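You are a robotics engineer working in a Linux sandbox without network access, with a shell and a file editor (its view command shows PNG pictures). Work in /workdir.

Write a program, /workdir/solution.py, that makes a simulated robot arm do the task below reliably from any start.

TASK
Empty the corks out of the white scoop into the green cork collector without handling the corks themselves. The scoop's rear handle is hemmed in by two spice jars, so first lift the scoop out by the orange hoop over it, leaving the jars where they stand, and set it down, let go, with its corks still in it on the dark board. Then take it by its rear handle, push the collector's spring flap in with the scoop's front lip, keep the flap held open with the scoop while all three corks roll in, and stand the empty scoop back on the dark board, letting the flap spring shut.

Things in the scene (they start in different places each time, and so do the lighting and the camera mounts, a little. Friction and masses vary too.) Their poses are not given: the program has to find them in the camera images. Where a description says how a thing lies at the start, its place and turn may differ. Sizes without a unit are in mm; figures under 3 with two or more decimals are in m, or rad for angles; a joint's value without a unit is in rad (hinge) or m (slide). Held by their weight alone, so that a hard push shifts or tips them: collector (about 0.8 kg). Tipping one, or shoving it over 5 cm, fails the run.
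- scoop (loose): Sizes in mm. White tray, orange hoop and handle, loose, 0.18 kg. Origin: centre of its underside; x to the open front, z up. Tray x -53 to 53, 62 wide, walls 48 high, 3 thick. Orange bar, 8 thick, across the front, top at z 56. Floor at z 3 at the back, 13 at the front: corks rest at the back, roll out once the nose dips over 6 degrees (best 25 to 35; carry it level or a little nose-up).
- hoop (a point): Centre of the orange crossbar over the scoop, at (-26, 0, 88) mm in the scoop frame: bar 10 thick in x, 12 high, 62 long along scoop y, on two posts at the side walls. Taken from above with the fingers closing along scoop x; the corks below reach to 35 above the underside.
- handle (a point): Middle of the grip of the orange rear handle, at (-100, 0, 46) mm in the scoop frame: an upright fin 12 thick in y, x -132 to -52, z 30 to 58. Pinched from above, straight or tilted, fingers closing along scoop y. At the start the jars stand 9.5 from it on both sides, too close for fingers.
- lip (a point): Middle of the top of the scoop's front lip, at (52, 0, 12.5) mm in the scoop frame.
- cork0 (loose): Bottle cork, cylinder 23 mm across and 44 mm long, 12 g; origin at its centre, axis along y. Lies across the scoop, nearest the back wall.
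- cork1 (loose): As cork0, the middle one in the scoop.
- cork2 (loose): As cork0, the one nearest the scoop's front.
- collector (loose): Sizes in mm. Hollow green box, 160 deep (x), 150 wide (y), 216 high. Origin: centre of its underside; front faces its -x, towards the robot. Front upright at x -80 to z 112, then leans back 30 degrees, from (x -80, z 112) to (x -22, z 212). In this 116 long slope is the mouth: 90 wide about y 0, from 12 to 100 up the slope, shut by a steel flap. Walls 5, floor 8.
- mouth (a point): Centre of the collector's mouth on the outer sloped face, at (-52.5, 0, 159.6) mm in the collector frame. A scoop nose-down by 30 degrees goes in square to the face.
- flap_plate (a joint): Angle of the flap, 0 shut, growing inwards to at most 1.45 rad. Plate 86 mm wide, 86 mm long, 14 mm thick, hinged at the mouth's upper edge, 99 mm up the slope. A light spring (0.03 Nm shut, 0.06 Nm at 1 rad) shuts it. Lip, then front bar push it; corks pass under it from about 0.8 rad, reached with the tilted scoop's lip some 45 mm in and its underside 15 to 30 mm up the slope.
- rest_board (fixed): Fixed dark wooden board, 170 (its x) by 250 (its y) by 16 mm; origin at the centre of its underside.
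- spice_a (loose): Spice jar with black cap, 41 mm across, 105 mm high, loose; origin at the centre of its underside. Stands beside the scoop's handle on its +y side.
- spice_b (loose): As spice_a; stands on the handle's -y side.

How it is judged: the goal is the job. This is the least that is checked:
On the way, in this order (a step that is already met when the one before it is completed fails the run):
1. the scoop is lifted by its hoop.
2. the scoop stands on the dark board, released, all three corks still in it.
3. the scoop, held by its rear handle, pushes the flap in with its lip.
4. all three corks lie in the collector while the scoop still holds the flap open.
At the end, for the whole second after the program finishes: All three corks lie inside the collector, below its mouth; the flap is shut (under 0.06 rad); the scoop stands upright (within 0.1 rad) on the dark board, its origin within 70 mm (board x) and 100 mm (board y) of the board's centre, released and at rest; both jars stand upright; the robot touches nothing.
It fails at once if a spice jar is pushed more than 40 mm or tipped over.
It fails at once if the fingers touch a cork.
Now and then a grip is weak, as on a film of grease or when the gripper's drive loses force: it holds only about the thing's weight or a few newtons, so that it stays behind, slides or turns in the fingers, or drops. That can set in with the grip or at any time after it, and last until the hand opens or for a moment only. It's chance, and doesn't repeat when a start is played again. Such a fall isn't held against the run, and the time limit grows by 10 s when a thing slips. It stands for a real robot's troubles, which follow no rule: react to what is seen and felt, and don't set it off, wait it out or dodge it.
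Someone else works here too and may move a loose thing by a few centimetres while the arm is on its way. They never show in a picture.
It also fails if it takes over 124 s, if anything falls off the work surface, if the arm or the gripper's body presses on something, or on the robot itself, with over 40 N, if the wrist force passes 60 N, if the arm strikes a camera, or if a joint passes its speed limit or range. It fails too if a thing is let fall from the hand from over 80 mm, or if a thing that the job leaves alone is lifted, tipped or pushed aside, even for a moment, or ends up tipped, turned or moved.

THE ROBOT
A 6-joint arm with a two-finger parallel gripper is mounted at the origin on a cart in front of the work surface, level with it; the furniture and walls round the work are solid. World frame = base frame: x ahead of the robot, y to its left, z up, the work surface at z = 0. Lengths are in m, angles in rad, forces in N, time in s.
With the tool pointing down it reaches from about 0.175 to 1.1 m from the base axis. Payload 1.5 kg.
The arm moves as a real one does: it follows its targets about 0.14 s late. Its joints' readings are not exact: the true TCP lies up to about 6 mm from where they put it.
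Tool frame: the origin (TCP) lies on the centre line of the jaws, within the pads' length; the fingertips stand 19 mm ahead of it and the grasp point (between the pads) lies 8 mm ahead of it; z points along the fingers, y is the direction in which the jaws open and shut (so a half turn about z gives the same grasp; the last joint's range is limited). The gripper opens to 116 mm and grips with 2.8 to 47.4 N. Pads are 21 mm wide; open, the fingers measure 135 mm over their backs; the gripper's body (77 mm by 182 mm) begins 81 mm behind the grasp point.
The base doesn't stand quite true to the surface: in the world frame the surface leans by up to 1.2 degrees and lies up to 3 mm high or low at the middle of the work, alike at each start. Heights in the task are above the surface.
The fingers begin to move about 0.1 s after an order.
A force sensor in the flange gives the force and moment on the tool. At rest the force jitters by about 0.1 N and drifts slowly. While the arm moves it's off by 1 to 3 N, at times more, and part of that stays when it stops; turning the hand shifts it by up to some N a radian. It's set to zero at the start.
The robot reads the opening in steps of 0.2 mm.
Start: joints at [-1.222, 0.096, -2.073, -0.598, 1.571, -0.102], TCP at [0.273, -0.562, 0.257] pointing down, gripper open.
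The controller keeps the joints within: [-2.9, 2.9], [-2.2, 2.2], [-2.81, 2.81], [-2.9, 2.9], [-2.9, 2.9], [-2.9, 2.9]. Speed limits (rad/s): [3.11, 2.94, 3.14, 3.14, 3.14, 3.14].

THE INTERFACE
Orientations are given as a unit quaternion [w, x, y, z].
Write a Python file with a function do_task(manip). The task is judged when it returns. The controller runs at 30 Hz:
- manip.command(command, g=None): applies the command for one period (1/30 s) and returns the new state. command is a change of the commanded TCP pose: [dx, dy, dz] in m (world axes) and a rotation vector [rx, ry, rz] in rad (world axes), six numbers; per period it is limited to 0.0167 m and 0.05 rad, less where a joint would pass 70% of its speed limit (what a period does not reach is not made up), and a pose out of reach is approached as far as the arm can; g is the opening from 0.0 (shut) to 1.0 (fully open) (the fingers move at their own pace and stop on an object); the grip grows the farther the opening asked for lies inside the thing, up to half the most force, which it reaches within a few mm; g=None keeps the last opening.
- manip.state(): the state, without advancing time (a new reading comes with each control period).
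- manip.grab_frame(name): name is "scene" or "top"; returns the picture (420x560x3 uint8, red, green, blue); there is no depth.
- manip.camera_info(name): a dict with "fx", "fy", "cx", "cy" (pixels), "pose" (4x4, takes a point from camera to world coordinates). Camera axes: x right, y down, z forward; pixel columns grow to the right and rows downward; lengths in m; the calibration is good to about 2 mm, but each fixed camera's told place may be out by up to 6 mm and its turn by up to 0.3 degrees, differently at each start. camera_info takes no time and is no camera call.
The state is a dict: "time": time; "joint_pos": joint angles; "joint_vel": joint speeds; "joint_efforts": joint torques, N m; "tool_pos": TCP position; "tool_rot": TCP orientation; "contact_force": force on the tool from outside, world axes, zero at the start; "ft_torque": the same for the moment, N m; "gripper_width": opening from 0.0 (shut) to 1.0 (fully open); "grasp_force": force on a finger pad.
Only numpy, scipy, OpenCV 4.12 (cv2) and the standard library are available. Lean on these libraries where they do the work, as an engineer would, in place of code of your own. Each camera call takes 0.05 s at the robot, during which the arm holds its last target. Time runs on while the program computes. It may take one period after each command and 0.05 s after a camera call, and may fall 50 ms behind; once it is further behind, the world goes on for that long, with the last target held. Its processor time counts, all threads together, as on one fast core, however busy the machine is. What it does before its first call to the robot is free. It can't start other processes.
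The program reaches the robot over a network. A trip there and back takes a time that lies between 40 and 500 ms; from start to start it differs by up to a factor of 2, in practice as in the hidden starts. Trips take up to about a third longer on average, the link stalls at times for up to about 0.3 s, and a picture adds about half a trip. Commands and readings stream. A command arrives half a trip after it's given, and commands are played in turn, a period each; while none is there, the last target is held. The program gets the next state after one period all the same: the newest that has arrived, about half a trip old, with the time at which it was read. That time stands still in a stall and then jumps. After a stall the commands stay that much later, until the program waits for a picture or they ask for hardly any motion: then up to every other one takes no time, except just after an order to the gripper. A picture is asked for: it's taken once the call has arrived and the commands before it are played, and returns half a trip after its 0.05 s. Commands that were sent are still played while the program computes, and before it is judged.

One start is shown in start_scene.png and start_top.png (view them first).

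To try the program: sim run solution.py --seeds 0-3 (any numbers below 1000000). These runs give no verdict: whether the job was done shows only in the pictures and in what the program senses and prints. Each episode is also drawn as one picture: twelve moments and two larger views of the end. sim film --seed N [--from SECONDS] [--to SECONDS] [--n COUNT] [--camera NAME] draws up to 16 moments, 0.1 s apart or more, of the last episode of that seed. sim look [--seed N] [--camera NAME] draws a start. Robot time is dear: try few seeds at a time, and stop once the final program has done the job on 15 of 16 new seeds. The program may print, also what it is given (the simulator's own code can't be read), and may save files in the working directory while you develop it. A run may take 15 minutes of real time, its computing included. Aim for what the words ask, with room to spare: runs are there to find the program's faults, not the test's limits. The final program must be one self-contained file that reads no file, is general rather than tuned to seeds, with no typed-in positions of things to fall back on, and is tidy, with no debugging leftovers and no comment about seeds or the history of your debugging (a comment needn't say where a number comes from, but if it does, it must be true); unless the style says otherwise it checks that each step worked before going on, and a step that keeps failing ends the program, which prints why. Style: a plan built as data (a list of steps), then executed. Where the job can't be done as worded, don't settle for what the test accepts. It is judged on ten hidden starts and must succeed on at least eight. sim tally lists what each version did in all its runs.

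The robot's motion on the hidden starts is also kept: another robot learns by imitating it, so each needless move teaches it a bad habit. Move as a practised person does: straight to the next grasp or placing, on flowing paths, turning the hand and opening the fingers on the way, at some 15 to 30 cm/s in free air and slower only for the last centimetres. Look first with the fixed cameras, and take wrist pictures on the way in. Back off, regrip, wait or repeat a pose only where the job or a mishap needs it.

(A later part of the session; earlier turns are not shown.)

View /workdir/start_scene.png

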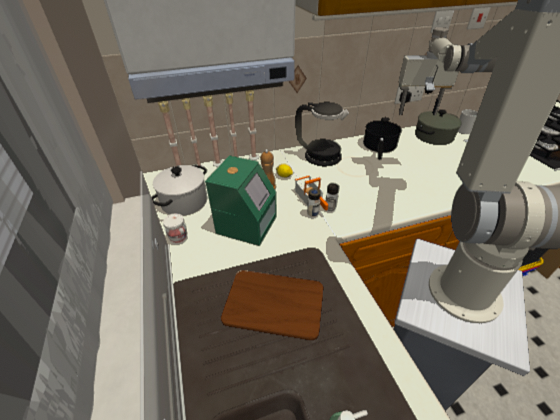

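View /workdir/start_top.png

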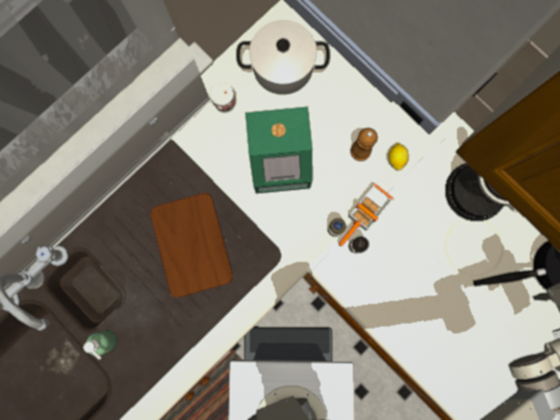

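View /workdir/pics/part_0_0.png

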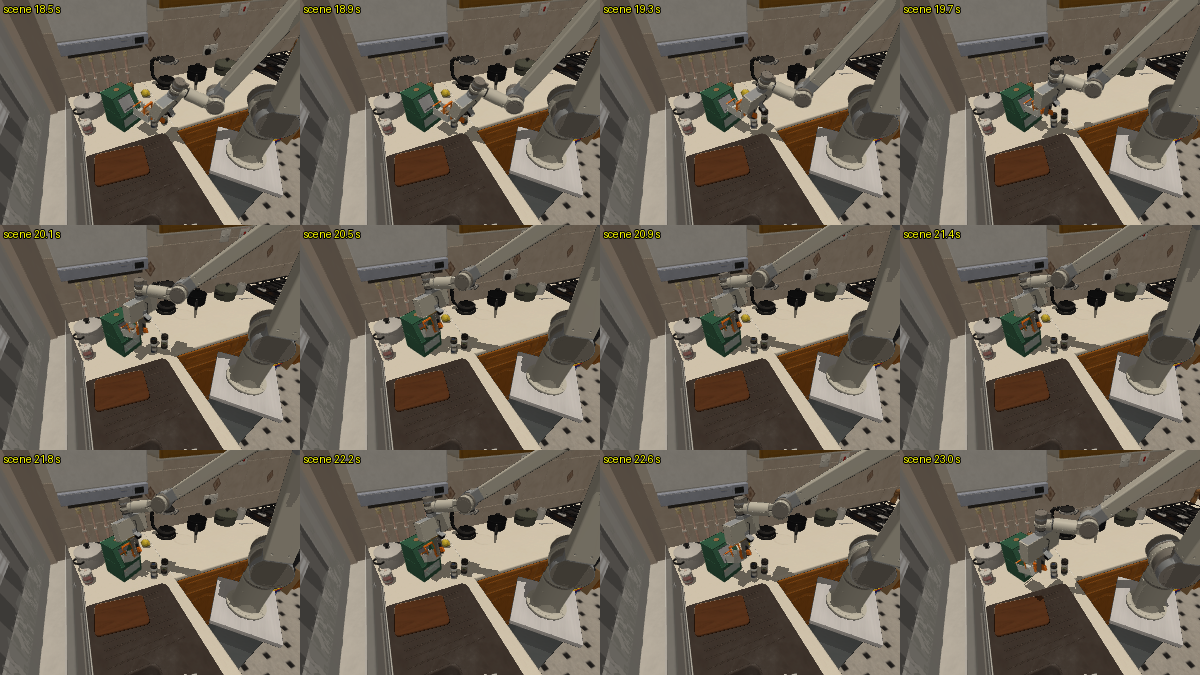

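```bash
cd /workdir; python3 - <<'E'
s=open('solution.py').read()
s=s[:s.index('# --------------------------------------------------------------------- job')]
s=s.replace("from collections import Counter, namedtuple","from collections import Counter, namedtuple")
s=s.replace("AGREED = 0.55","FALLEN = np.array([10 * MM, 10 * MM, 8 * MM, 4 * DEG, 4 * DEG, 5 * DEG])\nAGREED = 0.55")
s=s.replace('''        path = trajectory(self.target @ frame, route, ease) @ inv(frame)
        for T in path:
''','''        for T in trajectory(self.target @ frame, route, ease) @ inv(frame):
''')
s=s.replace('''    def wait(self, seconds, opening=None, until=lambda: False):
        for _ in range(round(seconds / PERIOD)):
            self.send(self.target, opening)
            if until():
                return True
        return False
''','''    def wait(self, seconds, opening=None, until=lambda: False):
        for _ in range(round(seconds / PERIOD)):
            self.send(self.target, opening)
            if until():
                break
''')
s+='''# --------------------------------------------------------------------- job

def grasp(point, yaw=0.0, tilt=0.0):
    """Tool pose that puts the grasp point at `point`, the fingers pointing down and `tilt` forward."""
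    return pose(point, yaw, -tilt) @ twist([0, 0, 0, np.pi, 0, 0]) @ pose((0, 0, -0.008))


HOOP_POINT = (-0.026, 0, 0.085)
HANDLE_POINT = (-0.090, 0, 0.040)                   # deep and a little forward, against the tray's moment
HANDLE_GRASP = grasp(HANDLE_POINT, tilt=18 * DEG)   # the tilt leaves the tray in the top camera's view
OPEN = 0.052
FAST, BRISK, SLOW, CREEP = 0.28, 0.16, 0.07, 0.010
HOVER = 0.055
OVER_JARS = 0.128
CARRY_DIP = -5
BORNE_MOMENT = 0.18     # least rise in wrist moment, N m, when the handle bears the whole scoop
# Ways into and out of the mouth: the nose's depth and its height up the slope in mm, the scoop's
# dip in degrees, and the speed. The scoop dips only once its lip is inside.
POUR = [(-14, 20, -3, 0.12), (2, 25, 0, 0.06), (12, 28, 3, 0.05), (26, 27, 15, 0.04),
        (40, 25, 25, 0.04), (50, 23, 30, 0.04)]
WITHDRAW = [(28, 21, 30, 0.08), (-30, 24, 22, 0.13)]


class Job:
    """What is known of the scene, and the actions, checks and recoveries that the plan is made of."""

    def __init__(self, manip):
        self.manip, self.arm = manip, Arm(manip)
        self.cameras = {name: manip.camera_info(name)["pose"] for name in ("top", "scene")}
        self.views = {}
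        self.board = self.collector = None
        self.scoop = None       # where the scoop stands, or last stood
        self.grip = None        # the held scoop's pose in the tool frame
        self.placed = None      # where the arm stood the scoop by its hoop
        self.unloaded = None    # wrist moment just before the handle was gripped
        self.pours = 0

    @property
    def held(self):
        return self.arm.target @ self.grip

    # ---- seeing

    def look(self, *names):
        """Take pictures; those taken earlier at the same stop are kept."""
        self.views = {name: view for name, view in self.views.items() if view.tool is self.arm.target}
        for name in names:
            if name not in self.views:
                self.views[name] = View(self.manip.grab_frame(name), self.manip.camera_info(name),
                                        self.cameras[name], self.arm.target)
        return list(self.views.values())

    def see_standing_scoop(self, camera):
        scoop = locate_standing(self.look(camera), SCOOP, self.scoop)
        if scoop is None:
            scoop = locate_standing(self.look("top", "scene"), SCOOP, self.scoop)
        require(scoop is not None, "the scoop does not stand where it was expected")
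        self.scoop = scoop

    def see_held_scoop(self, *cameras):
        views = self.look(*cameras)
        self.arm.resync()
        shifts = grid(0.009, 0.003, np.arange(-9, 10, 3) * MM)
        return locate(views, SCOOP, IN_HAND,
                      [([self.held @ about(HANDLE_POINT, dip=dip * DEG) for dip in dips], shifts)
                       for dips in ((-4, 0, 4, 8), range(-16, 100, 4))])

    def see_collector(self):
        """Update the collector's pose from this stop's pictures; False if they do not show it."""
        collector = locate_standing(self.look(), COLLECTOR, self.collector)
        if collector is not None:
            self.collector = collector
        return collector is not None

    def correct_vision(self, shift):
        """Move everything that was seen by `shift`, to agree with what the arm has felt."""
        T = pose(shift)
        self.cameras = {name: T @ camera for name, camera in self.cameras.items()}
        self.board, self.collector, self.scoop = T @ self.board, T @ self.collector, T @ self.scoop
        self.views = {}

    # ---- feeling

    def lost(self):
        return self.arm.width < 0.005

    def force_step(self):
        """The change of force in the last moment, which leaves out the sensor's slow errors."""
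        return self.arm.mean("contact_force", 0, 2) - self.arm.mean("contact_force", 5, 6)

    # ---- places and paths

    def rest_pose(self):
        """The scoop on the middle of the board, heading the way it pours."""
        turn = heading(self.collector) - heading(self.board)
        return self.board @ pose((0, 0, BOARD_TOP), turn) @ pose((0.015, 0, 0))

    def at_mouth(self, depth, height, dip):
        nose = pose((depth * MM, 0, height * MM), dip=(dip - 30) * DEG)
        return self.collector @ SLOPE @ nose @ pose(-NOSE)

    def on_board(self, scoop, margin):
        x, y, _ = apply(inv(self.board), scoop[:3, 3])
        return abs(x) < 0.085 - margin and abs(y) < 0.125 - margin

    def stood(self, scoop):
        """The scoop at the same place and heading, standing on the board or on the counter."""
        local = inv(self.board) @ scoop
        return self.board @ pose((*local[:2, 3], BOARD_TOP * self.on_board(scoop, 0)), heading(local))

    def hoop_grasp(self):
        """Of the two ways round to pinch the hoop, the nearer one that the last joint can carry."""
        options = []
        for yaw in (-np.pi / 2, np.pi / 2):
            pick, place = (wrap(azimuth(T) - heading(T) - yaw) for T in (self.scoop, self.rest_pose()))
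            turn = abs(pick - self.arm.state["joint_pos"][5])
            if max(abs(pick), abs(place), abs(pick - place)) < 2.7 and turn < 2.9:
                options.append((turn, yaw))
        require(options, "the hoop is turned out of the wrist's reach")
        return grasp(HOOP_POINT, min(options)[1])

    def clearance(self, scoop, retreats=np.zeros(1)):
        """Distance from above between the collector and the scoop's front, drawn back by each retreat."""
        front = apply(inv(self.collector) @ scoop, [NOSE + (0, y, 0) for y in (-0.031, 0, 0.031)])
        front = front[None, :, :2] - np.outer(retreats, (1, 0))[:, None]
        return norm(np.clip(np.abs(front) - (0.08, 0.075), 0, None), axis=2).min(axis=1)

    def swing(self, start, goal):
        """Route for the scoop that stays high and bows out just enough to pass the collector."""
        shares, retreats = np.linspace(0, 1, 17), np.arange(0, 0.15, 0.003)
        line = [blend(start, goal, share) for share in shares]
        rise = goal[2, 3] - start[2, 3]
        lifts = rise * ((1 - (1 - shares) ** 3 if rise > 0 else shares ** 3) - shares)
        first, last = self.clearance(start)[0], self.clearance(goal)[0]
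        bows = np.zeros(len(shares))
        for share, T in zip(shares[1:-1], line[1:-1]):
            needed = min(0.05, first + 0.1 * share, last + 0.1 * (1 - share))
            bow = retreats[np.argmax(self.clearance(T, retreats) >= needed)]
            bows = np.maximum(bows, np.interp(shares, (0, share, 1), (0, bow, 0)))
        return [(pose((*(-bow * self.collector[:2, 0]), lift)) @ T, FAST)
                for T, bow, lift in zip(line, bows, lifts)][1:]

    # ---- moves that the actions share

    def carry(self, route, ease=0.6):
        stopped = self.arm.move(route, self.grip, ease=ease,
                                until=lambda: self.lost() or norm(self.force_step()) > 10)
        self.check_held()
        require(not stopped, "the scoop ran into something")

    def pinch(self, tool_on_scoop):
        """Come down on the scoop, first getting over it if it has been moved, and close the fingers."""
        goal = self.scoop @ tool_on_scoop
        offset = difference(self.arm.target, goal)
        moved = norm(offset[:2]) > 0.01 or norm(offset[3:]) > 5 * DEG
        route = [(raised(goal, HOVER - 0.015), BRISK)] * int(moved) + [(goal, SLOW)]
        stopped = self.arm.move(route, ease=0.35, until=lambda: norm(self.force_step()) > 8)
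        require(not stopped, "the fingers ran into something")
        self.arm.wait(0.3, 0.0)
        self.unloaded = self.arm.mean("ft_torque")
        self.arm.wait(1.2, until=lambda: self.arm.mean("grasp_force") > 10)
        self.grip = inv(tool_on_scoop)

    def touch_down(self):
        """Creep down until the board takes the scoop's weight, and take back the overshoot."""
        touched = self.arm.move([(raised(self.arm.target, -0.025), CREEP)], ease=0.1,
                                until=lambda: self.force_step()[2] > 2.5 or self.lost())
        self.check_held()
        require(touched, "the scoop did not meet the board")
        overshoot = self.arm.tcp[2, 3] - self.arm.target[2, 3]
        self.arm.send(raised(self.arm.target, np.clip(overshoot - 2 * MM, 0, 5 * MM)), OPEN)

    def let_go(self):
        self.scoop, self.grip = self.stood(self.held), None
        self.arm.wait(1.2, OPEN, until=lambda: self.arm.width > 0.02)

    def way_out(self):
        """Route that draws the scoop out of the mouth, if it is in there."""
        depth = apply(inv(self.collector @ SLOPE) @ self.held, NOSE)[0] / MM
        inside = self.clearance(self.held)[0] < 0.01
        return [(self.at_mouth(*place), speed) for *place, speed in WITHDRAW if inside and place[0] < depth]

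    def carry_via_way_out(self, goal):
        route = self.way_out()
        self.carry(route + self.swing(route[-1][0] if route else self.held, goal), ease=0.5)

    # ---- actions

    def find_things(self):
        self.views = {}
        views = self.look("top", "scene")
        self.board, self.collector, self.scoop = survey(views, (BOARD, COLLECTOR, SCOOP), find_all(views[0]))

    def reach_hoop(self):
        hover = raised(self.scoop @ self.hoop_grasp(), HOVER)
        via = blend(self.arm.target, hover, 0.85)
        distance = norm(difference(self.arm.target, hover)[:2])
        via[2, 3] = max(via[2, 3], hover[2, 3] + min(0.03, distance / 4))
        self.arm.move([(via, FAST), (hover, BRISK)], opening=OPEN, ease=0.6)

    def grip_hoop(self):
        self.pinch(self.hoop_grasp())

    def carry_to_board(self):
        lifted, rest = raised(self.held, OVER_JARS - self.held[2, 3]), self.rest_pose()
        self.carry([(lifted, BRISK), *self.swing(lifted, raised(rest, 0.04)), (raised(rest, 0.009), SLOW)])

    def set_down(self):
        self.touch_down()
        self.let_go()
        self.placed = self.scoop

    def reach_handle(self):
        hover = raised(self.scoop @ HANDLE_GRASP, HOVER)
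        route = [(hover, BRISK)]
        if norm(difference(self.arm.target, hover)[3:]) > 0.5:    # clear the hoop before turning
            route.insert(0, (raised(self.arm.target, max(0, self.scoop[2, 3] + 0.135 - self.arm.target[2, 3])), BRISK))
        self.arm.move(route, opening=OPEN)

    def grip_handle(self):
        self.pinch(HANDLE_GRASP)

    def heft(self):
        """Lift the scoop so little that the corks stay in even if the grip lets its nose sink."""
        self.arm.move([(raised(self.arm.target, 0.011), SLOW)], ease=0.25)
        self.arm.wait(1.0, until=lambda: self.arm.mean("tool_pos")[2] > self.arm.target[2, 3] - 3 * MM)

    def carry_to_mouth(self):
        self.carry_via_way_out(pose(-0.05 * self.collector[:3, 0]) @ self.at_mouth(0, 24, CARRY_DIP))
        self.arm.wait(0.1)

    def pour(self):
        """Push the flap in and tip; a repeated pour ends steeper."""
        steeper = 1 + 0.15 * min(self.pours, 2)
        self.pours += 1
        self.carry([(self.at_mouth(depth, height, dip * steeper), speed) for depth, height, dip, speed in POUR],
                   ease=0.4)
        self.arm.wait(0.8)

    def carry_back(self):
        """To above the board, so high that the scoop would clear it even if it hung from the fingers."""
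        above = raised(self.rest_pose(), 0.12) @ HANDLE_GRASP @ self.grip
        self.carry_via_way_out(above)

    def stand_scoop(self):
        """Lower the hand to the height of its grasp; a sunken nose lands first and levels the scoop."""
        shifted = inv(self.arm.target @ inv(HANDLE_GRASP)) @ self.held
        sag = max(0, dip_of(shifted))
        slid = HANDLE_POINT[2] - apply(shifted, HANDLE_POINT)[2]
        feel = slid > 6 * MM
        rest = raised(self.rest_pose(), (slid + 4 * MM) * feel)
        route = [(pose(apply(rest @ about(NOSE, dip=dip), HANDLE_POINT) - apply(rest, HANDLE_POINT)) @ rest, 0.05)
                 for dip in np.linspace(sag + 4 * DEG, 0, 6)]
        route[0] = (route[0][0], BRISK)
        self.grip = inv(HANDLE_GRASP)
        self.arm.move(route, self.grip, ease=0.45, until=lambda: self.lost() or self.force_step()[2] > 10)
        self.check_held()
        require(self.held[2, 3] < rest[2, 3] + 0.02, "the scoop ran into something")
        if feel:
            self.touch_down()
        self.let_go()

    def retire(self):
        self.arm.move([(self.arm.target @ pose((0, 0, -0.065)), BRISK)], ease=0.4)

    # ---- checks

    def check_found(self):
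        for name, model, T in (("board", BOARD, self.board), ("collector", COLLECTOR, self.collector),
                               ("scoop", SCOOP, self.scoop)):
            require(agreement(self.look(), model, T) > AGREED, f"the {name} was not found")
        self.cameras = {name: view.pose for name, view in self.views.items()}

    def check_at_hoop(self):
        self.see_standing_scoop("scene")
        self.see_collector()
        self.arm.resync()

    def check_held(self):
        require(not self.lost(), "the scoop slipped out of the fingers")

    def check_gripped(self):
        require(0.007 < self.arm.width < 0.016, "the fingers missed")
        require(self.arm.mean("grasp_force") > 8, "the grip is weak")

    def check_released(self):
        require(self.arm.width > 0.02, "the fingers did not open")

    def check_at_handle(self):
        self.see_standing_scoop("top")
        require(self.on_board(self.scoop, 0.01), "the scoop is not on the board")
        require(self.pours or count_corks(self.views["top"], self.scoop) > 2.05, "corks have left the scoop")
        self.see_collector()
        self.arm.resync()
        if self.placed is not None:
            # Along the scoop's x axis the pinched hoop was just where the arm had it.
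            error = apply(inv(self.placed), self.scoop[:3, 3])
            if norm(error[:2]) < 0.016:
                self.correct_vision(-error[0] * self.placed[:3, 0])
            self.placed = None

    def check_borne(self):
        self.check_gripped()
        moment = (self.arm.mean("ft_torque") - self.unloaded) @ self.scoop[:3, 1]
        require(moment > BORNE_MOMENT, "the scoop turns in the fingers")

    def check_at_mouth(self):
        held = self.see_held_scoop("top", "scene")
        require(held is not None, "the scoop is not seen in the hand")
        self.grip = inv(self.arm.target) @ held
        require(dip_of(held) < 12 * DEG, "the scoop has tipped in the fingers")
        require(self.see_collector(), "the collector does not stand where it was expected")

    def check_in_mouth(self):
        self.check_held()
        held = self.see_held_scoop("scene")
        if held is not None:
            depth = apply(inv(self.collector @ SLOPE) @ held, NOSE)[0]
            sag = dip_of(inv(self.held) @ held)     # the flap presses the nose down
            self.grip = self.grip @ about(HANDLE_POINT, dip=np.clip(sag, 0, 10 * DEG))
            require(depth > 0.03, "the scoop has not pushed the flap open")

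    def check_emptied(self):
        held = self.see_held_scoop("top", "scene")
        if held is not None:    # if it is hidden here, the last check counts the corks
            self.grip = inv(self.arm.target) @ held
            if dip_of(held) < 20 * DEG:
                require(count_corks(self.views["top"], held) < 0.4, "a cork is still in the scoop")

    def check_done(self):
        self.see_standing_scoop("top")
        require(self.on_board(self.scoop, 0.03), "the scoop is not well on the board")
        require(count_corks(self.views["top"], self.scoop) < 0.4, "a cork is still in the scoop")
        require(self.see_collector() and flap_is_shut(self.views["top"], self.collector), "the flap is not shut")

    # ---- recoveries: each returns the name of the step to go on with

    def regroup(self):
        """With the scoop down or gone: open, rise, find it again and take up the plan from there."""
        guess = self.scoop if self.grip is None else self.stood(self.arm.tcp @ self.grip)
        self.grip = self.placed = None
        self.arm.wait(1.0, OPEN, until=lambda: self.arm.width > 0.02)
        rise = guess[2, 3] + 0.15 - self.arm.target[2, 3]
        if rise > 0.01:
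            self.arm.move([(raised(self.arm.target, rise), BRISK)])
        heights = np.array([0, BOARD_TOP]) - apply(inv(self.board), guess[:3, 3])[2]
        scoop = locate(self.look("top", "scene"), SCOOP, FALLEN,
                       [(turns(SCOOP, self.scoop, 12, 4), grid(0.03, 0.004)),
                        (turns(SCOOP, guess, 176, 8), grid(0.11, 0.005, heights))])
        require(scoop is not None, "the scoop does not stand upright anywhere near")
        upright = scoop[2, 2] > np.cos(4 * DEG)
        self.scoop = self.stood(scoop) if upright else scoop
        if not (upright and self.on_board(scoop, 0.03)):
            return "reach hoop"
        if self.pours and count_corks(self.views["top"], scoop) < 0.4 and self.see_collector() \\
                and flap_is_shut(self.views["top"], self.collector):
            return "retire"
        return "reach handle" if abs(wrap(heading(scoop) - azimuth(scoop))) < 75 * DEG else "reach hoop"

    def look_again(self):
        return "find things"

    def lower_and_regroup(self):
        self.arm.move([(self.scoop, SLOW)], self.grip, ease=0.25)
        return self.regroup()

    def ease_off(self):
        """After a bump, take the target back to a little above where the arm was stopped."""
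        self.arm.move([(raised(self.arm.tcp, 0.01), BRISK)], ease=0.2)

    def resume_hoop_carry(self):
        if self.lost():
            return self.regroup()
        if self.grip is None:
            return "reach handle"
        self.ease_off()
        return "set down" if self.on_board(self.held, 0.04) else "carry to board"

    def put_back(self):
        """Stand the scoop on the board, to take a fresh grip."""
        if not self.lost():
            self.carry_back()
            self.stand_scoop()
        return self.regroup()

    def pour_again(self):
        return self.regroup() if self.lost() else "carry to mouth"

    def stand_again(self):
        if self.lost() or self.grip is None:
            return self.regroup()
        self.ease_off()
        return "carry back"


Step = namedtuple("Step", "name act check recover")
PLAN = [
    Step("find things", Job.find_things, Job.check_found, Job.look_again),
    Step("reach hoop", Job.reach_hoop, Job.check_at_hoop, Job.regroup),
    Step("grip hoop", Job.grip_hoop, Job.check_gripped, Job.regroup),
    Step("carry to board", Job.carry_to_board, Job.check_held, Job.resume_hoop_carry),
    Step("set down", Job.set_down, Job.check_released, Job.resume_hoop_carry),
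    Step("reach handle", Job.reach_handle, Job.check_at_handle, Job.regroup),
    Step("grip handle", Job.grip_handle, Job.check_gripped, Job.regroup),
    Step("heft", Job.heft, Job.check_borne, Job.lower_and_regroup),
    Step("carry to mouth", Job.carry_to_mouth, Job.check_at_mouth, Job.put_back),
    Step("pour", Job.pour, Job.check_in_mouth, Job.pour_again),
    Step("carry back", Job.carry_back, Job.check_emptied, Job.pour_again),
    Step("stand scoop", Job.stand_scoop, Job.check_released, Job.stand_again),
    Step("retire", Job.retire, Job.check_done, Job.regroup),
]
TRIES = 3


def do_task(manip):
    job, failures, index = Job(manip), Counter(), 0
    while index < len(PLAN):
        step = PLAN[index]
        try:
            step.act(job)
            step.check(job)
            index += 1
        except Mishap as mishap:
            failures[step.name] += 1
            print(f"'{step.name}' failed: {mishap}.")
            try:
                require(failures[step.name] < TRIES, f"'{step.name}' failed {TRIES} times: {mishap}")
                index = [s.name for s in PLAN].index(step.recover(job))
            except Mishap as reason:
                print(f"Giving up: {reason}.")
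                return
    print("Done: the scoop is empty and stands on the board, and the flap is shut.")
'''
open('solution.py','w').write(s)
r=open('rec.py').read()
r=r.replace("def _see(job,views):\n    T=_sh(job,views)","def _see(job,*views):\n    T=_sh(job,*views)")
r=r.replace("            F=np","            if st.name=='heft': _notes.append('M=%.3f'%((job.arm.mean('ft_torque')-job.unloaded)@job.scoop[:3,1]))\n            if st.name=='set down' and L: _notes.append('creep=%.1f'%(1e3*(job._z-L[-4]['tool_pos'][2])))\n            F=np")
r=r.replace("job._old=","job._z=job.arm.target[2,3]; job._old=")
open('rec.py','w').write(r)
E
cat solution.py rec.py > dev.py; sim run dev.py --seeds 2-5
```

```text
seed 2: ran (27.87 s, 0.13 s of it while the program computed)
  peaks (forces smoothed over 0.04 s; joint_speed as a share of its limit): {'wrist_N': 17.84, 'joint_speed': 0.47}
  printed:
     0.0 find things    dF=0.0 q3=0.00 B2=1.00 C2=0.97 S2=0.88 scoop [ 466.9 -209.5   -2.   -46.9] col [689.6  29.1  -1.9 -13.8]
     0.7 reach hoop     dF=3.0 q3=-2.46 S1=0.83 C1=0.96 scoop [ 0.2 -0.5 -0.  -0.4] col [-0.3  0.3  0.1 -0.2]
     3.3 grip hoop      dF=1.8 q3=-2.48 
     5.1 carry to board dF=3.2 q3=-2.48 
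     8.9 set down       dF=21.1 q3=-2.26 scoop [-367.1  392.4   16.1   33.2] creep=6.8
    10.5 reach handle   dF=3.5 q3=-2.43 S1=0.95 corks=2.75 C1=1.00 bias [-3.3  0.8 -0. ] scoop [0.  2.9 0.  0.6] col [-3.2 -0.3  0.1  0.2]
    12.8 grip handle    dF=2.4 q3=-2.43 
    14.5 heft           dF=2.9 q3=-2.42 M=0.287
    15.2 carry to mouth dF=1.9 q3=-2.73 S2=0.97 held-nominal [-0.9  2.4  3.6 -0.1 -0.   0. ] nose [-46.1   2.4   1.4  -0.1 -35.    0.1] C2=0.94 col [ 0.  0. -0.  0.]
    17.4 pour           dF=2.7 q3=-2.73 S1=0.75 held-nominal [  0.8  -1.6 -11.4  -0.1   6.1  -0. ] nose [50.5 -1.6  6.  -0.1  6.1 -0. ]
    20.6 carry back     dF=3.3 q3=-2.46 S2=0.87 held-nominal [ 1.7 -8.3 -0.1 -0.  -0.4 -0. ] nose [-109.9  238.   -49.1   -0.1  -24.3    0.1] corks=0.00
    23.4 stand scoop    dF=4.1 q3=-2.43 scoop [-3.4 -2.8 -0.  -0.4]
    25.4 retire         dF=1.6 q3=-2.45 S1=0.91 corks=0.00 C1=1.00 scoop [1.8 0.5 0.  0.3] col [-0.1 -0.   0.1 -0. ]
    Done: the scoop is empty and stands on the board, and the flap is shut.
    data/r_0.34077.pkl
seed 3: ran (28.88 s, 0.19 s of it while the program computed)
  peaks (forces smoothed over 0.04 s; joint_speed as a share of its limit): {'wrist_N': 19.67, 'joint_speed': 0.46}; upsets: ['collector was moved 25 mm at 7.6 s']
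  printed:
     0.0 find things    dF=0.0 q3=0.00 B2=0.99 C2=0.99 S2=0.83 scoop [ 561.5 -240.6    1.9  -18.2] col [700.2  42.1  -1.4   2.9]
     0.8 reach hoop     dF=3.6 q3=-2.26 S1=0.81 C1=0.98 scoop [-0.5 -0.1  0.  -0.3] col [-0.4  0.7  0.2 -0.4]
     3.8 grip hoop      dF=1.0 q3=-2.26 
     5.6 carry to board dF=3.1 q3=-2.41 
     9.5 set down       dF=22.5 q3=-2.26 scoop [-233.1  521.3   16.    21. ] creep=4.1
    10.8 reach handle   dF=2.7 q3=-2.49 S1=0.92 corks=2.70 C1=1.00 bias [-3.6 -0.2 -0. ] scoop [-0.   1.4  0.   0.9] col [-15.3  21.2   0.2   0.4]
    13.2 grip handle    dF=2.2 q3=-2.50 
    15.0 heft           dF=3.7 q3=-2.49 M=0.290
    15.7 carry to mouth dF=2.3 q3=-2.79 S2=0.78 held-nominal [-2.4  1.5  6.7 -0.   0.1  0. ] nose [-49.1   1.4   3.   -0.1 -34.9   0. ] C2=0.96 col [ 0.1  0.3 -0.3  0.1]
    18.1 pour           dF=3.4 q3=-2.78 S1=0.66 held-nominal [  5.9  -5.2 -13.2  -0.    4.9  -0. ] nose [55.7 -5.2  5.3 -0.   4.9 -0. ]
    21.4 carry back     dF=4.6 q3=-2.54 S2=0.81 held-nominal [-5.1  3.4  5.  -0.   1.8  0. ] nose [-51.1 276.8  -4.1  -0.1 -23.2   0. ] corks=0.00
    24.3 stand scoop    dF=4.3 q3=-2.50 scoop [-3.6 -1.1 -0.  -0.5]
    26.3 retire         dF=1.4 q3=-2.53 S1=0.82 corks=0.00 C1=1.00 scoop [ 2.8 -1.7 -0.   1.4] col [-0.  -0.2  0.  -0.1]
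    Done: the scoop is empty and stands on the board, and the flap is shut.
    data/r_0.35607.pkl
seed 4: ran (28.27 s, 0.21 s of it while the program computed)
  peaks (forces smoothed over 0.04 s; joint_speed as a share of its limit): {'wrist_N': 19.5, 'joint_speed': 0.47}
  printed:
     0.0 find things    dF=0.0 q3=0.00 B2=0.93 C2=1.00 S2=0.82 scoop [ 534.7 -194.6    1.6  -27.4] col [709.2 105.9  -2.1 -14.5]
     0.9 reach hoop     dF=6.6 q3=-2.34 S1=0.79 C1=1.00 scoop [-0.1 -0.2 -0.  -0.1] col [-0.4  0.5  0.1 -0.2]
     3.8 grip hoop      dF=1.9 q3=-2.35 
     5.7 carry to board dF=3.7 q3=-2.41 
     9.3 set down       dF=22.7 q3=-2.23 scoop [-221.   433.6   16.    12.8] creep=3.6
    10.7 reach handle   dF=4.2 q3=-2.41 S1=0.91 corks=2.75 C1=1.00 bias [ 1.6 -0.4  0. ] scoop [ 0.   0.6  0.1 -0.7] col [ 2.  -0.9 -0.1  0.2]
    13.0 grip handle    dF=3.1 q3=-2.42 
    14.9 heft           dF=2.3 q3=-2.41 M=0.317
    15.6 carry to mouth dF=2.2 q3=-2.59 S2=0.87 held-nominal [-1.2  0.6  4.8  0.  -0.1  0. ] nose [-47.1   0.6   2.3   0.  -35.1   0. ] C2=0.97 col [ 0.1  0.3 -0.2  0. ]
    17.7 pour           dF=3.4 q3=-2.61 S1=0.75 held-nominal [ 11.   -7.5 -13.9  -0.    5.5   0. ] nose [60.8 -7.5  4.  -0.   5.5  0. ]
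    21.0 carry back     dF=4.6 q3=-2.40 S2=0.81 held-nominal [ 2.6 -3.8 -1.9 -0.  -0.1  0. ] nose [-77.6 133.1 -29.1  -0.  -24.7   0. ] corks=0.00
    23.6 stand scoop    dF=4.8 q3=-2.42 scoop [ 1.6 -0.4 -0.1  1. ]
    25.6 retire         dF=2.3 q3=-2.43 S1=0.83 corks=0.00 C1=1.00 scoop [ 1.5 -1.6 -0.   0.8] col [-0.  -0.3 -0.1  0. ]
    Done: the scoop is empty and stands on the board, and the flap is shut.
    data/r_0.35701.pkl
seed 5: ran (26.95 s, 0.18 s of it while the program computed)
  peaks (forces smoothed over 0.04 s; joint_speed as a share of its limit): {'wrist_N': 16.32, 'joint_speed': 0.47}
  printed:
     0.0 find things    dF=0.0 q3=0.00 B2=0.97 C2=1.00 S2=0.83 scoop [ 457.3 -146.5    0.2  -34.1] col [705.8  57.6  -1.5  -7.2]
     0.7 reach hoop     dF=5.5 q3=-2.52 S1=0.76 C1=1.00 scoop [-0.3  0.5 -0.   0.4] col [-0.2  0.5  0.1 -0.4]
     3.4 grip hoop      dF=1.3 q3=-2.55 
     5.2 carry to board dF=2.8 q3=-2.55 
     8.7 set down       dF=19.9 q3=-2.28 scoop [-198.2  396.1   16.    26.1] creep=3.4
     9.9 reach handle   dF=4.0 q3=-2.49 S1=0.85 corks=2.75 C1=1.00 bias [-3.5  0.5 -0. ] scoop [-0.  -0.4  0.   0.3] col [-3.3 -0.5 -0.1  0.3]
    12.1 grip handle    dF=1.9 q3=-2.50 
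    13.9 heft           dF=3.2 q3=-2.49 M=0.278
    14.5 carry to mouth dF=3.0 q3=-2.71 S2=0.86 held-nominal [-0.4 -0.3  3.2  0.  -0.4  0. ] nose [-45.6  -0.3   1.7   0.  -35.4  -0. ] C2=0.92 col [-0.   0.2 -0.   0. ]
    16.6 pour           dF=5.5 q3=-2.71 S1=0.75 held-nominal [ 3.8 -2.2 -7.7  0.   4.1 -0. ] nose [53.7 -2.2 11.5  0.   4.1 -0. ]
    19.9 carry back     dF=5.2 q3=-2.49 S2=0.89 held-nominal [ 1.5 -5.1 -3.5 -0.   0.7  0. ] nose [-85.3 203.3 -34.1   0.  -25.5   0. ] corks=0.00
    22.5 stand scoop    dF=3.8 q3=-2.49 scoop [-3.5  0.6 -0.   0.1]
    24.4 retire         dF=1.5 q3=-2.53 S1=0.86 corks=0.00 C1=1.00 scoop [ 2.2 -0.5  0.   0.6] col [ 7.2 -0.2 -0.1  0.1]
    Done: the scoop is empty and stands on the board, and the flap is shut.
    data/r_0.33113.pkl
seed 2 drawn, picture: /workdir/pics/film_20_2.png
seed 3 drawn, picture: /workdir/pics/film_20_3.png
seed 4 drawn, picture: /workdir/pics/film_20_4.png
seed 5 drawn, picture: /workdir/pics/film_20_5.png
4 run
```

```bash
cd /workdir; export OMP_NUM_THREADS=1; cat > to.py <<'E'
import pickle
from solution import *
np.set_printoptions(precision=1,suppress=True,linewidth=200)
def load(f):
    d=pickle.load(open(f,'rb'))
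    def mk(k,cam=None):
        n,im,st,_=d['frames'][k]; T=twist([*st['tool_pos'],*Rotation.from_quat(np.roll(st['tool_rot'],-1)).as_rotvec()])
        return View(im,d['infos'][n],d['infos'][n]['pose'] if cam is None else cam[n],T),n
    V=dict((n,v) for v,n in (mk(0),mk(1))); V=[V['top'],V['scene']]
    th=survey(V,(BOARD,COLLECTOR,SCOOP),find_all(V[0])); cam=dict(top=V[0].pose,scene=V[1].pose)
    return d,th,lambda k:mk(k,cam)[0]
def wire(v,T,segs,c,r=40,S=640,im=None,col=(0,0,255)):
    k=S/2/r
    if im is None: im=cv2.resize(cv2.getRectSubPix(v.image,(2*r,2*r),(c[0]-.5,c[1]-.5)),(S,S),interpolation=cv2.INTER_CUBIC)
    for a,b in segs:
        p=((v.project(apply(T,np.array([a,b])*MM))-c+r+.5)*k).astype(int).tolist(); cv2.line(im,p[0],p[1],col)
    return im
if __name__=='__main__':
    d,(b,c,s),mk=load('data/exp1.pkl'); out=[]
    for ks in ((10,11),(20,21)):
        V=[mk(k) for k in ks]; g=b@pose((0,0,.016),heading(c)-heading(b))
        T=locate(V,SCOOP,np.r_[.01,.01,.01,.002,.002,.1],[(turns(SCOOP,g,4,4),grid(.02,.003,(0,.004)))]); print((inv(b)@T)[:3,3]*1e3)
        segs=[((-53,y,z),(53,y,z)) for y in(-31,31) for z in (0,48)]+[((x,31,0),(x,31,48)) for x in(-53,53)]+[((-26,-31,94),(-26,31,94)),((-132,0,58),(-52,0,58)),((-132,6,30),(-52,6,30))]
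        out.append(np.hstack([wire(v,T,segs,v.project(apply(T,(-.03,0,.04))).round()) for v in V]))
    cv2.imwrite('pics/Z.png',np.vstack(out)[...,::-1])
    np.set_printoptions(precision=2)
    d=pickle.load(open('data/r_0.33113.pkl','rb'))
    for c,g,s in d['log'][::2]:
        t=s['time']
        if 17.5<t<21.5: print('%.2f'%t,s['tool_pos']*1e3,s['contact_force'],s['ft_torque'])
E
python3 to.py
```

View /workdir/pics/Z.png

```text
[-0.7 -3.9 17.5]
[  2.9 -10.   17. ]
17.53 [480.91  87.48 173.43] [-2.89 -1.5  -3.15] [-0.06  0.71  0.08]
17.60 [485.53  86.85 173.84] [-3.14 -1.7  -3.18] [-0.04  0.72  0.11]
17.67 [489.73  86.27 173.95] [-3.34 -1.68 -3.4 ] [-0.04  0.69  0.09]
17.73 [493.65  85.71 173.9 ] [-2.79 -1.27 -3.43] [-0.04  0.7   0.08]
17.80 [497.44  85.19 174.39] [-3.31 -1.4  -3.41] [-0.06  0.68  0.08]
17.87 [501.32  84.68 175.8 ] [-3.16 -2.16 -3.97] [-0.06  0.64  0.08]
17.93 [505.47  84.17 178.13] [-3.23 -2.36 -2.7 ] [-0.05  0.59  0.06]
18.00 [510.29  83.63 181.68] [-2.82 -1.66 -2.15] [-0.13  0.48  0.05]
18.07 [515.53  83.08 185.87] [-2.03 -1.76 -1.99] [-0.08  0.47  0.07]
18.13 [520.85  82.49 190.09] [-2.54 -1.65 -2.3 ] [-0.05  0.49  0.08]
18.20 [526.04  81.9  194.63] [-3.88 -1.69 -1.81] [-0.01  0.74  0.06]
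18.27 [531.28  81.27 199.65] [-4.22 -1.13 -2.72] [-0.03  0.79  0.03]
18.33 [536.53  80.65 203.61] [-4.34 -0.9  -1.83] [-0.01  0.72  0.07]
18.40 [541.54  80.05 206.4 ] [-3.68 -1.66 -1.68] [-0.01  0.67  0.09]
18.47 [546.45  79.42 208.58] [-1.7  -1.52 -2.29] [-0.03  0.44  0.09]
18.53 [551.45  78.79 210.56] [-1.71 -2.01 -3.11] [-0.01  0.35  0.08]
18.60 [556.61  78.14 212.44] [-1.79 -1.58 -1.77] [-0.05  0.46  0.08]
18.67 [561.47  77.55 213.88] [-2.24 -1.95 -1.93] [-0.04  0.54  0.12]
18.73 [566.27  76.96 215.13] [-1.13 -1.81 -0.13] [-0.07  0.08  0.11]
18.80 [570.44  76.45 216.13] [-0.96 -1.58  0.02] [-0.11 -0.02  0.11]
18.87 [573.58  76.07 216.79] [-0.7  -1.53 -0.26] [-0.09 -0.    0.09]
18.93 [575.19  75.87 217.09] [-0.65 -1.74 -0.3 ] [-0.11 -0.01  0.11]
19.00 [575.56  75.87 217.2 ] [-0.57 -1.96  0.06] [-0.15 -0.14  0.1 ]
19.07 [575.48  75.91 217.31] [ 0.33 -1.96 -0.1 ] [-0.19 -0.39  0.1 ]
19.13 [575.3   75.95 217.31] [ 0.79 -2.04 -0.1 ] [-0.19 -0.51  0.1 ]
19.20 [575.25  75.96 217.39] [ 0.79 -2.09  0.19] [-0.2  -0.54  0.1 ]
19.27 [575.23  75.98 217.46] [ 0.9  -2.16  0.04] [-0.2  -0.52  0.1 ]
19.33 [575.24  75.99 217.54] [ 0.77 -2.12  0.01] [-0.21 -0.53  0.1 ]
19.40 [575.23  76.   217.58] [ 0.78 -2.15  0.03] [-0.21 -0.54  0.11]
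19.47 [575.22  76.   217.6 ] [ 0.82 -1.82  0.08] [-0.21 -0.52  0.1 ]
19.53 [575.22  76.01 217.61] [ 0.97 -2.25  0.08] [-0.21 -0.54  0.1 ]
19.92 [575.27  76.02 217.38] [-0.25 -2.05  1.98] [-0.19 -0.27  0.1 ]
19.98 [575.3   76.03 217.37] [-0.37 -2.05  2.01] [-0.17 -0.25  0.1 ]
20.05 [575.31  76.03 217.37] [-0.54 -1.97  2.27] [-0.17 -0.24  0.1 ]
20.12 [575.3   76.03 217.36] [-0.52 -1.83  2.17] [-0.18 -0.23  0.1 ]
20.18 [575.31  76.03 217.38] [-0.44 -2.07  1.97] [-0.19 -0.23  0.1 ]
20.25 [575.31  76.03 217.37] [-0.43 -2.14  2.29] [-0.18 -0.23  0.1 ]
20.32 [575.3   76.03 217.37] [ 0.01 -2.13  1.87] [-0.18 -0.29  0.09]
20.38 [575.01  76.02 218.01] [ 1.19 -2.15 -0.98] [-0.16 -0.34  0.11]
20.45 [572.68  76.01 218.98] [ 0.22 -1.55 -1.67] [-0.06 -0.09  0.1 ]
20.52 [567.83  75.66 220.27] [ 0.55 -1.13 -1.88] [-0.09 -0.06  0.09]
20.58 [561.31  76.07 222.25] [-0.36 -1.71 -1.67] [-0.11  0.07  0.1 ]
20.65 [553.84  77.05 224.61] [-1.07 -2.57 -2.58] [-0.07  0.23  0.1 ]
20.72 [545.95  78.17 227.16] [-1.46 -2.96 -2.27] [-0.08  0.26  0.09]
20.78 [537.7   79.34 229.88] [-1.09 -2.18 -2.7 ] [-0.07  0.15  0.09]
20.85 [528.95  80.58 232.62] [-0.2  -1.69 -1.27] [-0.06  0.11  0.07]
20.92 [519.83  82.12 235.17] [-0.56 -2.26 -1.36] [-0.12  0.06  0.07]
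20.98 [510.58  84.65 237.39] [ 0.   -2.67 -1.05] [-0.13  0.1   0.07]
21.05 [501.39  89.25 239.03] [-1.17 -2.68 -0.88] [-0.18  0.1   0.05]
21.12 [492.45  96.94 239.86] [-0.66 -2.28 -1.15] [-0.19  0.17  0.07]
21.18 [483.84 108.14 239.68] [-0.71 -3.1  -0.17] [-0.18  0.21  0.08]
21.25 [475.65 122.44 238.46] [-0.6  -2.1  -0.06] [-0.14  0.25  0.06]
21.32 [467.99 138.87 236.35] [ 0.62 -1.01 -1.02] [-0.12  0.29  0.07]
21.38 [460.89 156.42 233.77] [-0.21 -1.6  -1.62] [-0.08  0.38  0.07]
21.45 [454.71 174.51 232.06] [-1.13 -2.35 -2.5 ] [-0.07  0.35  0.07]
```

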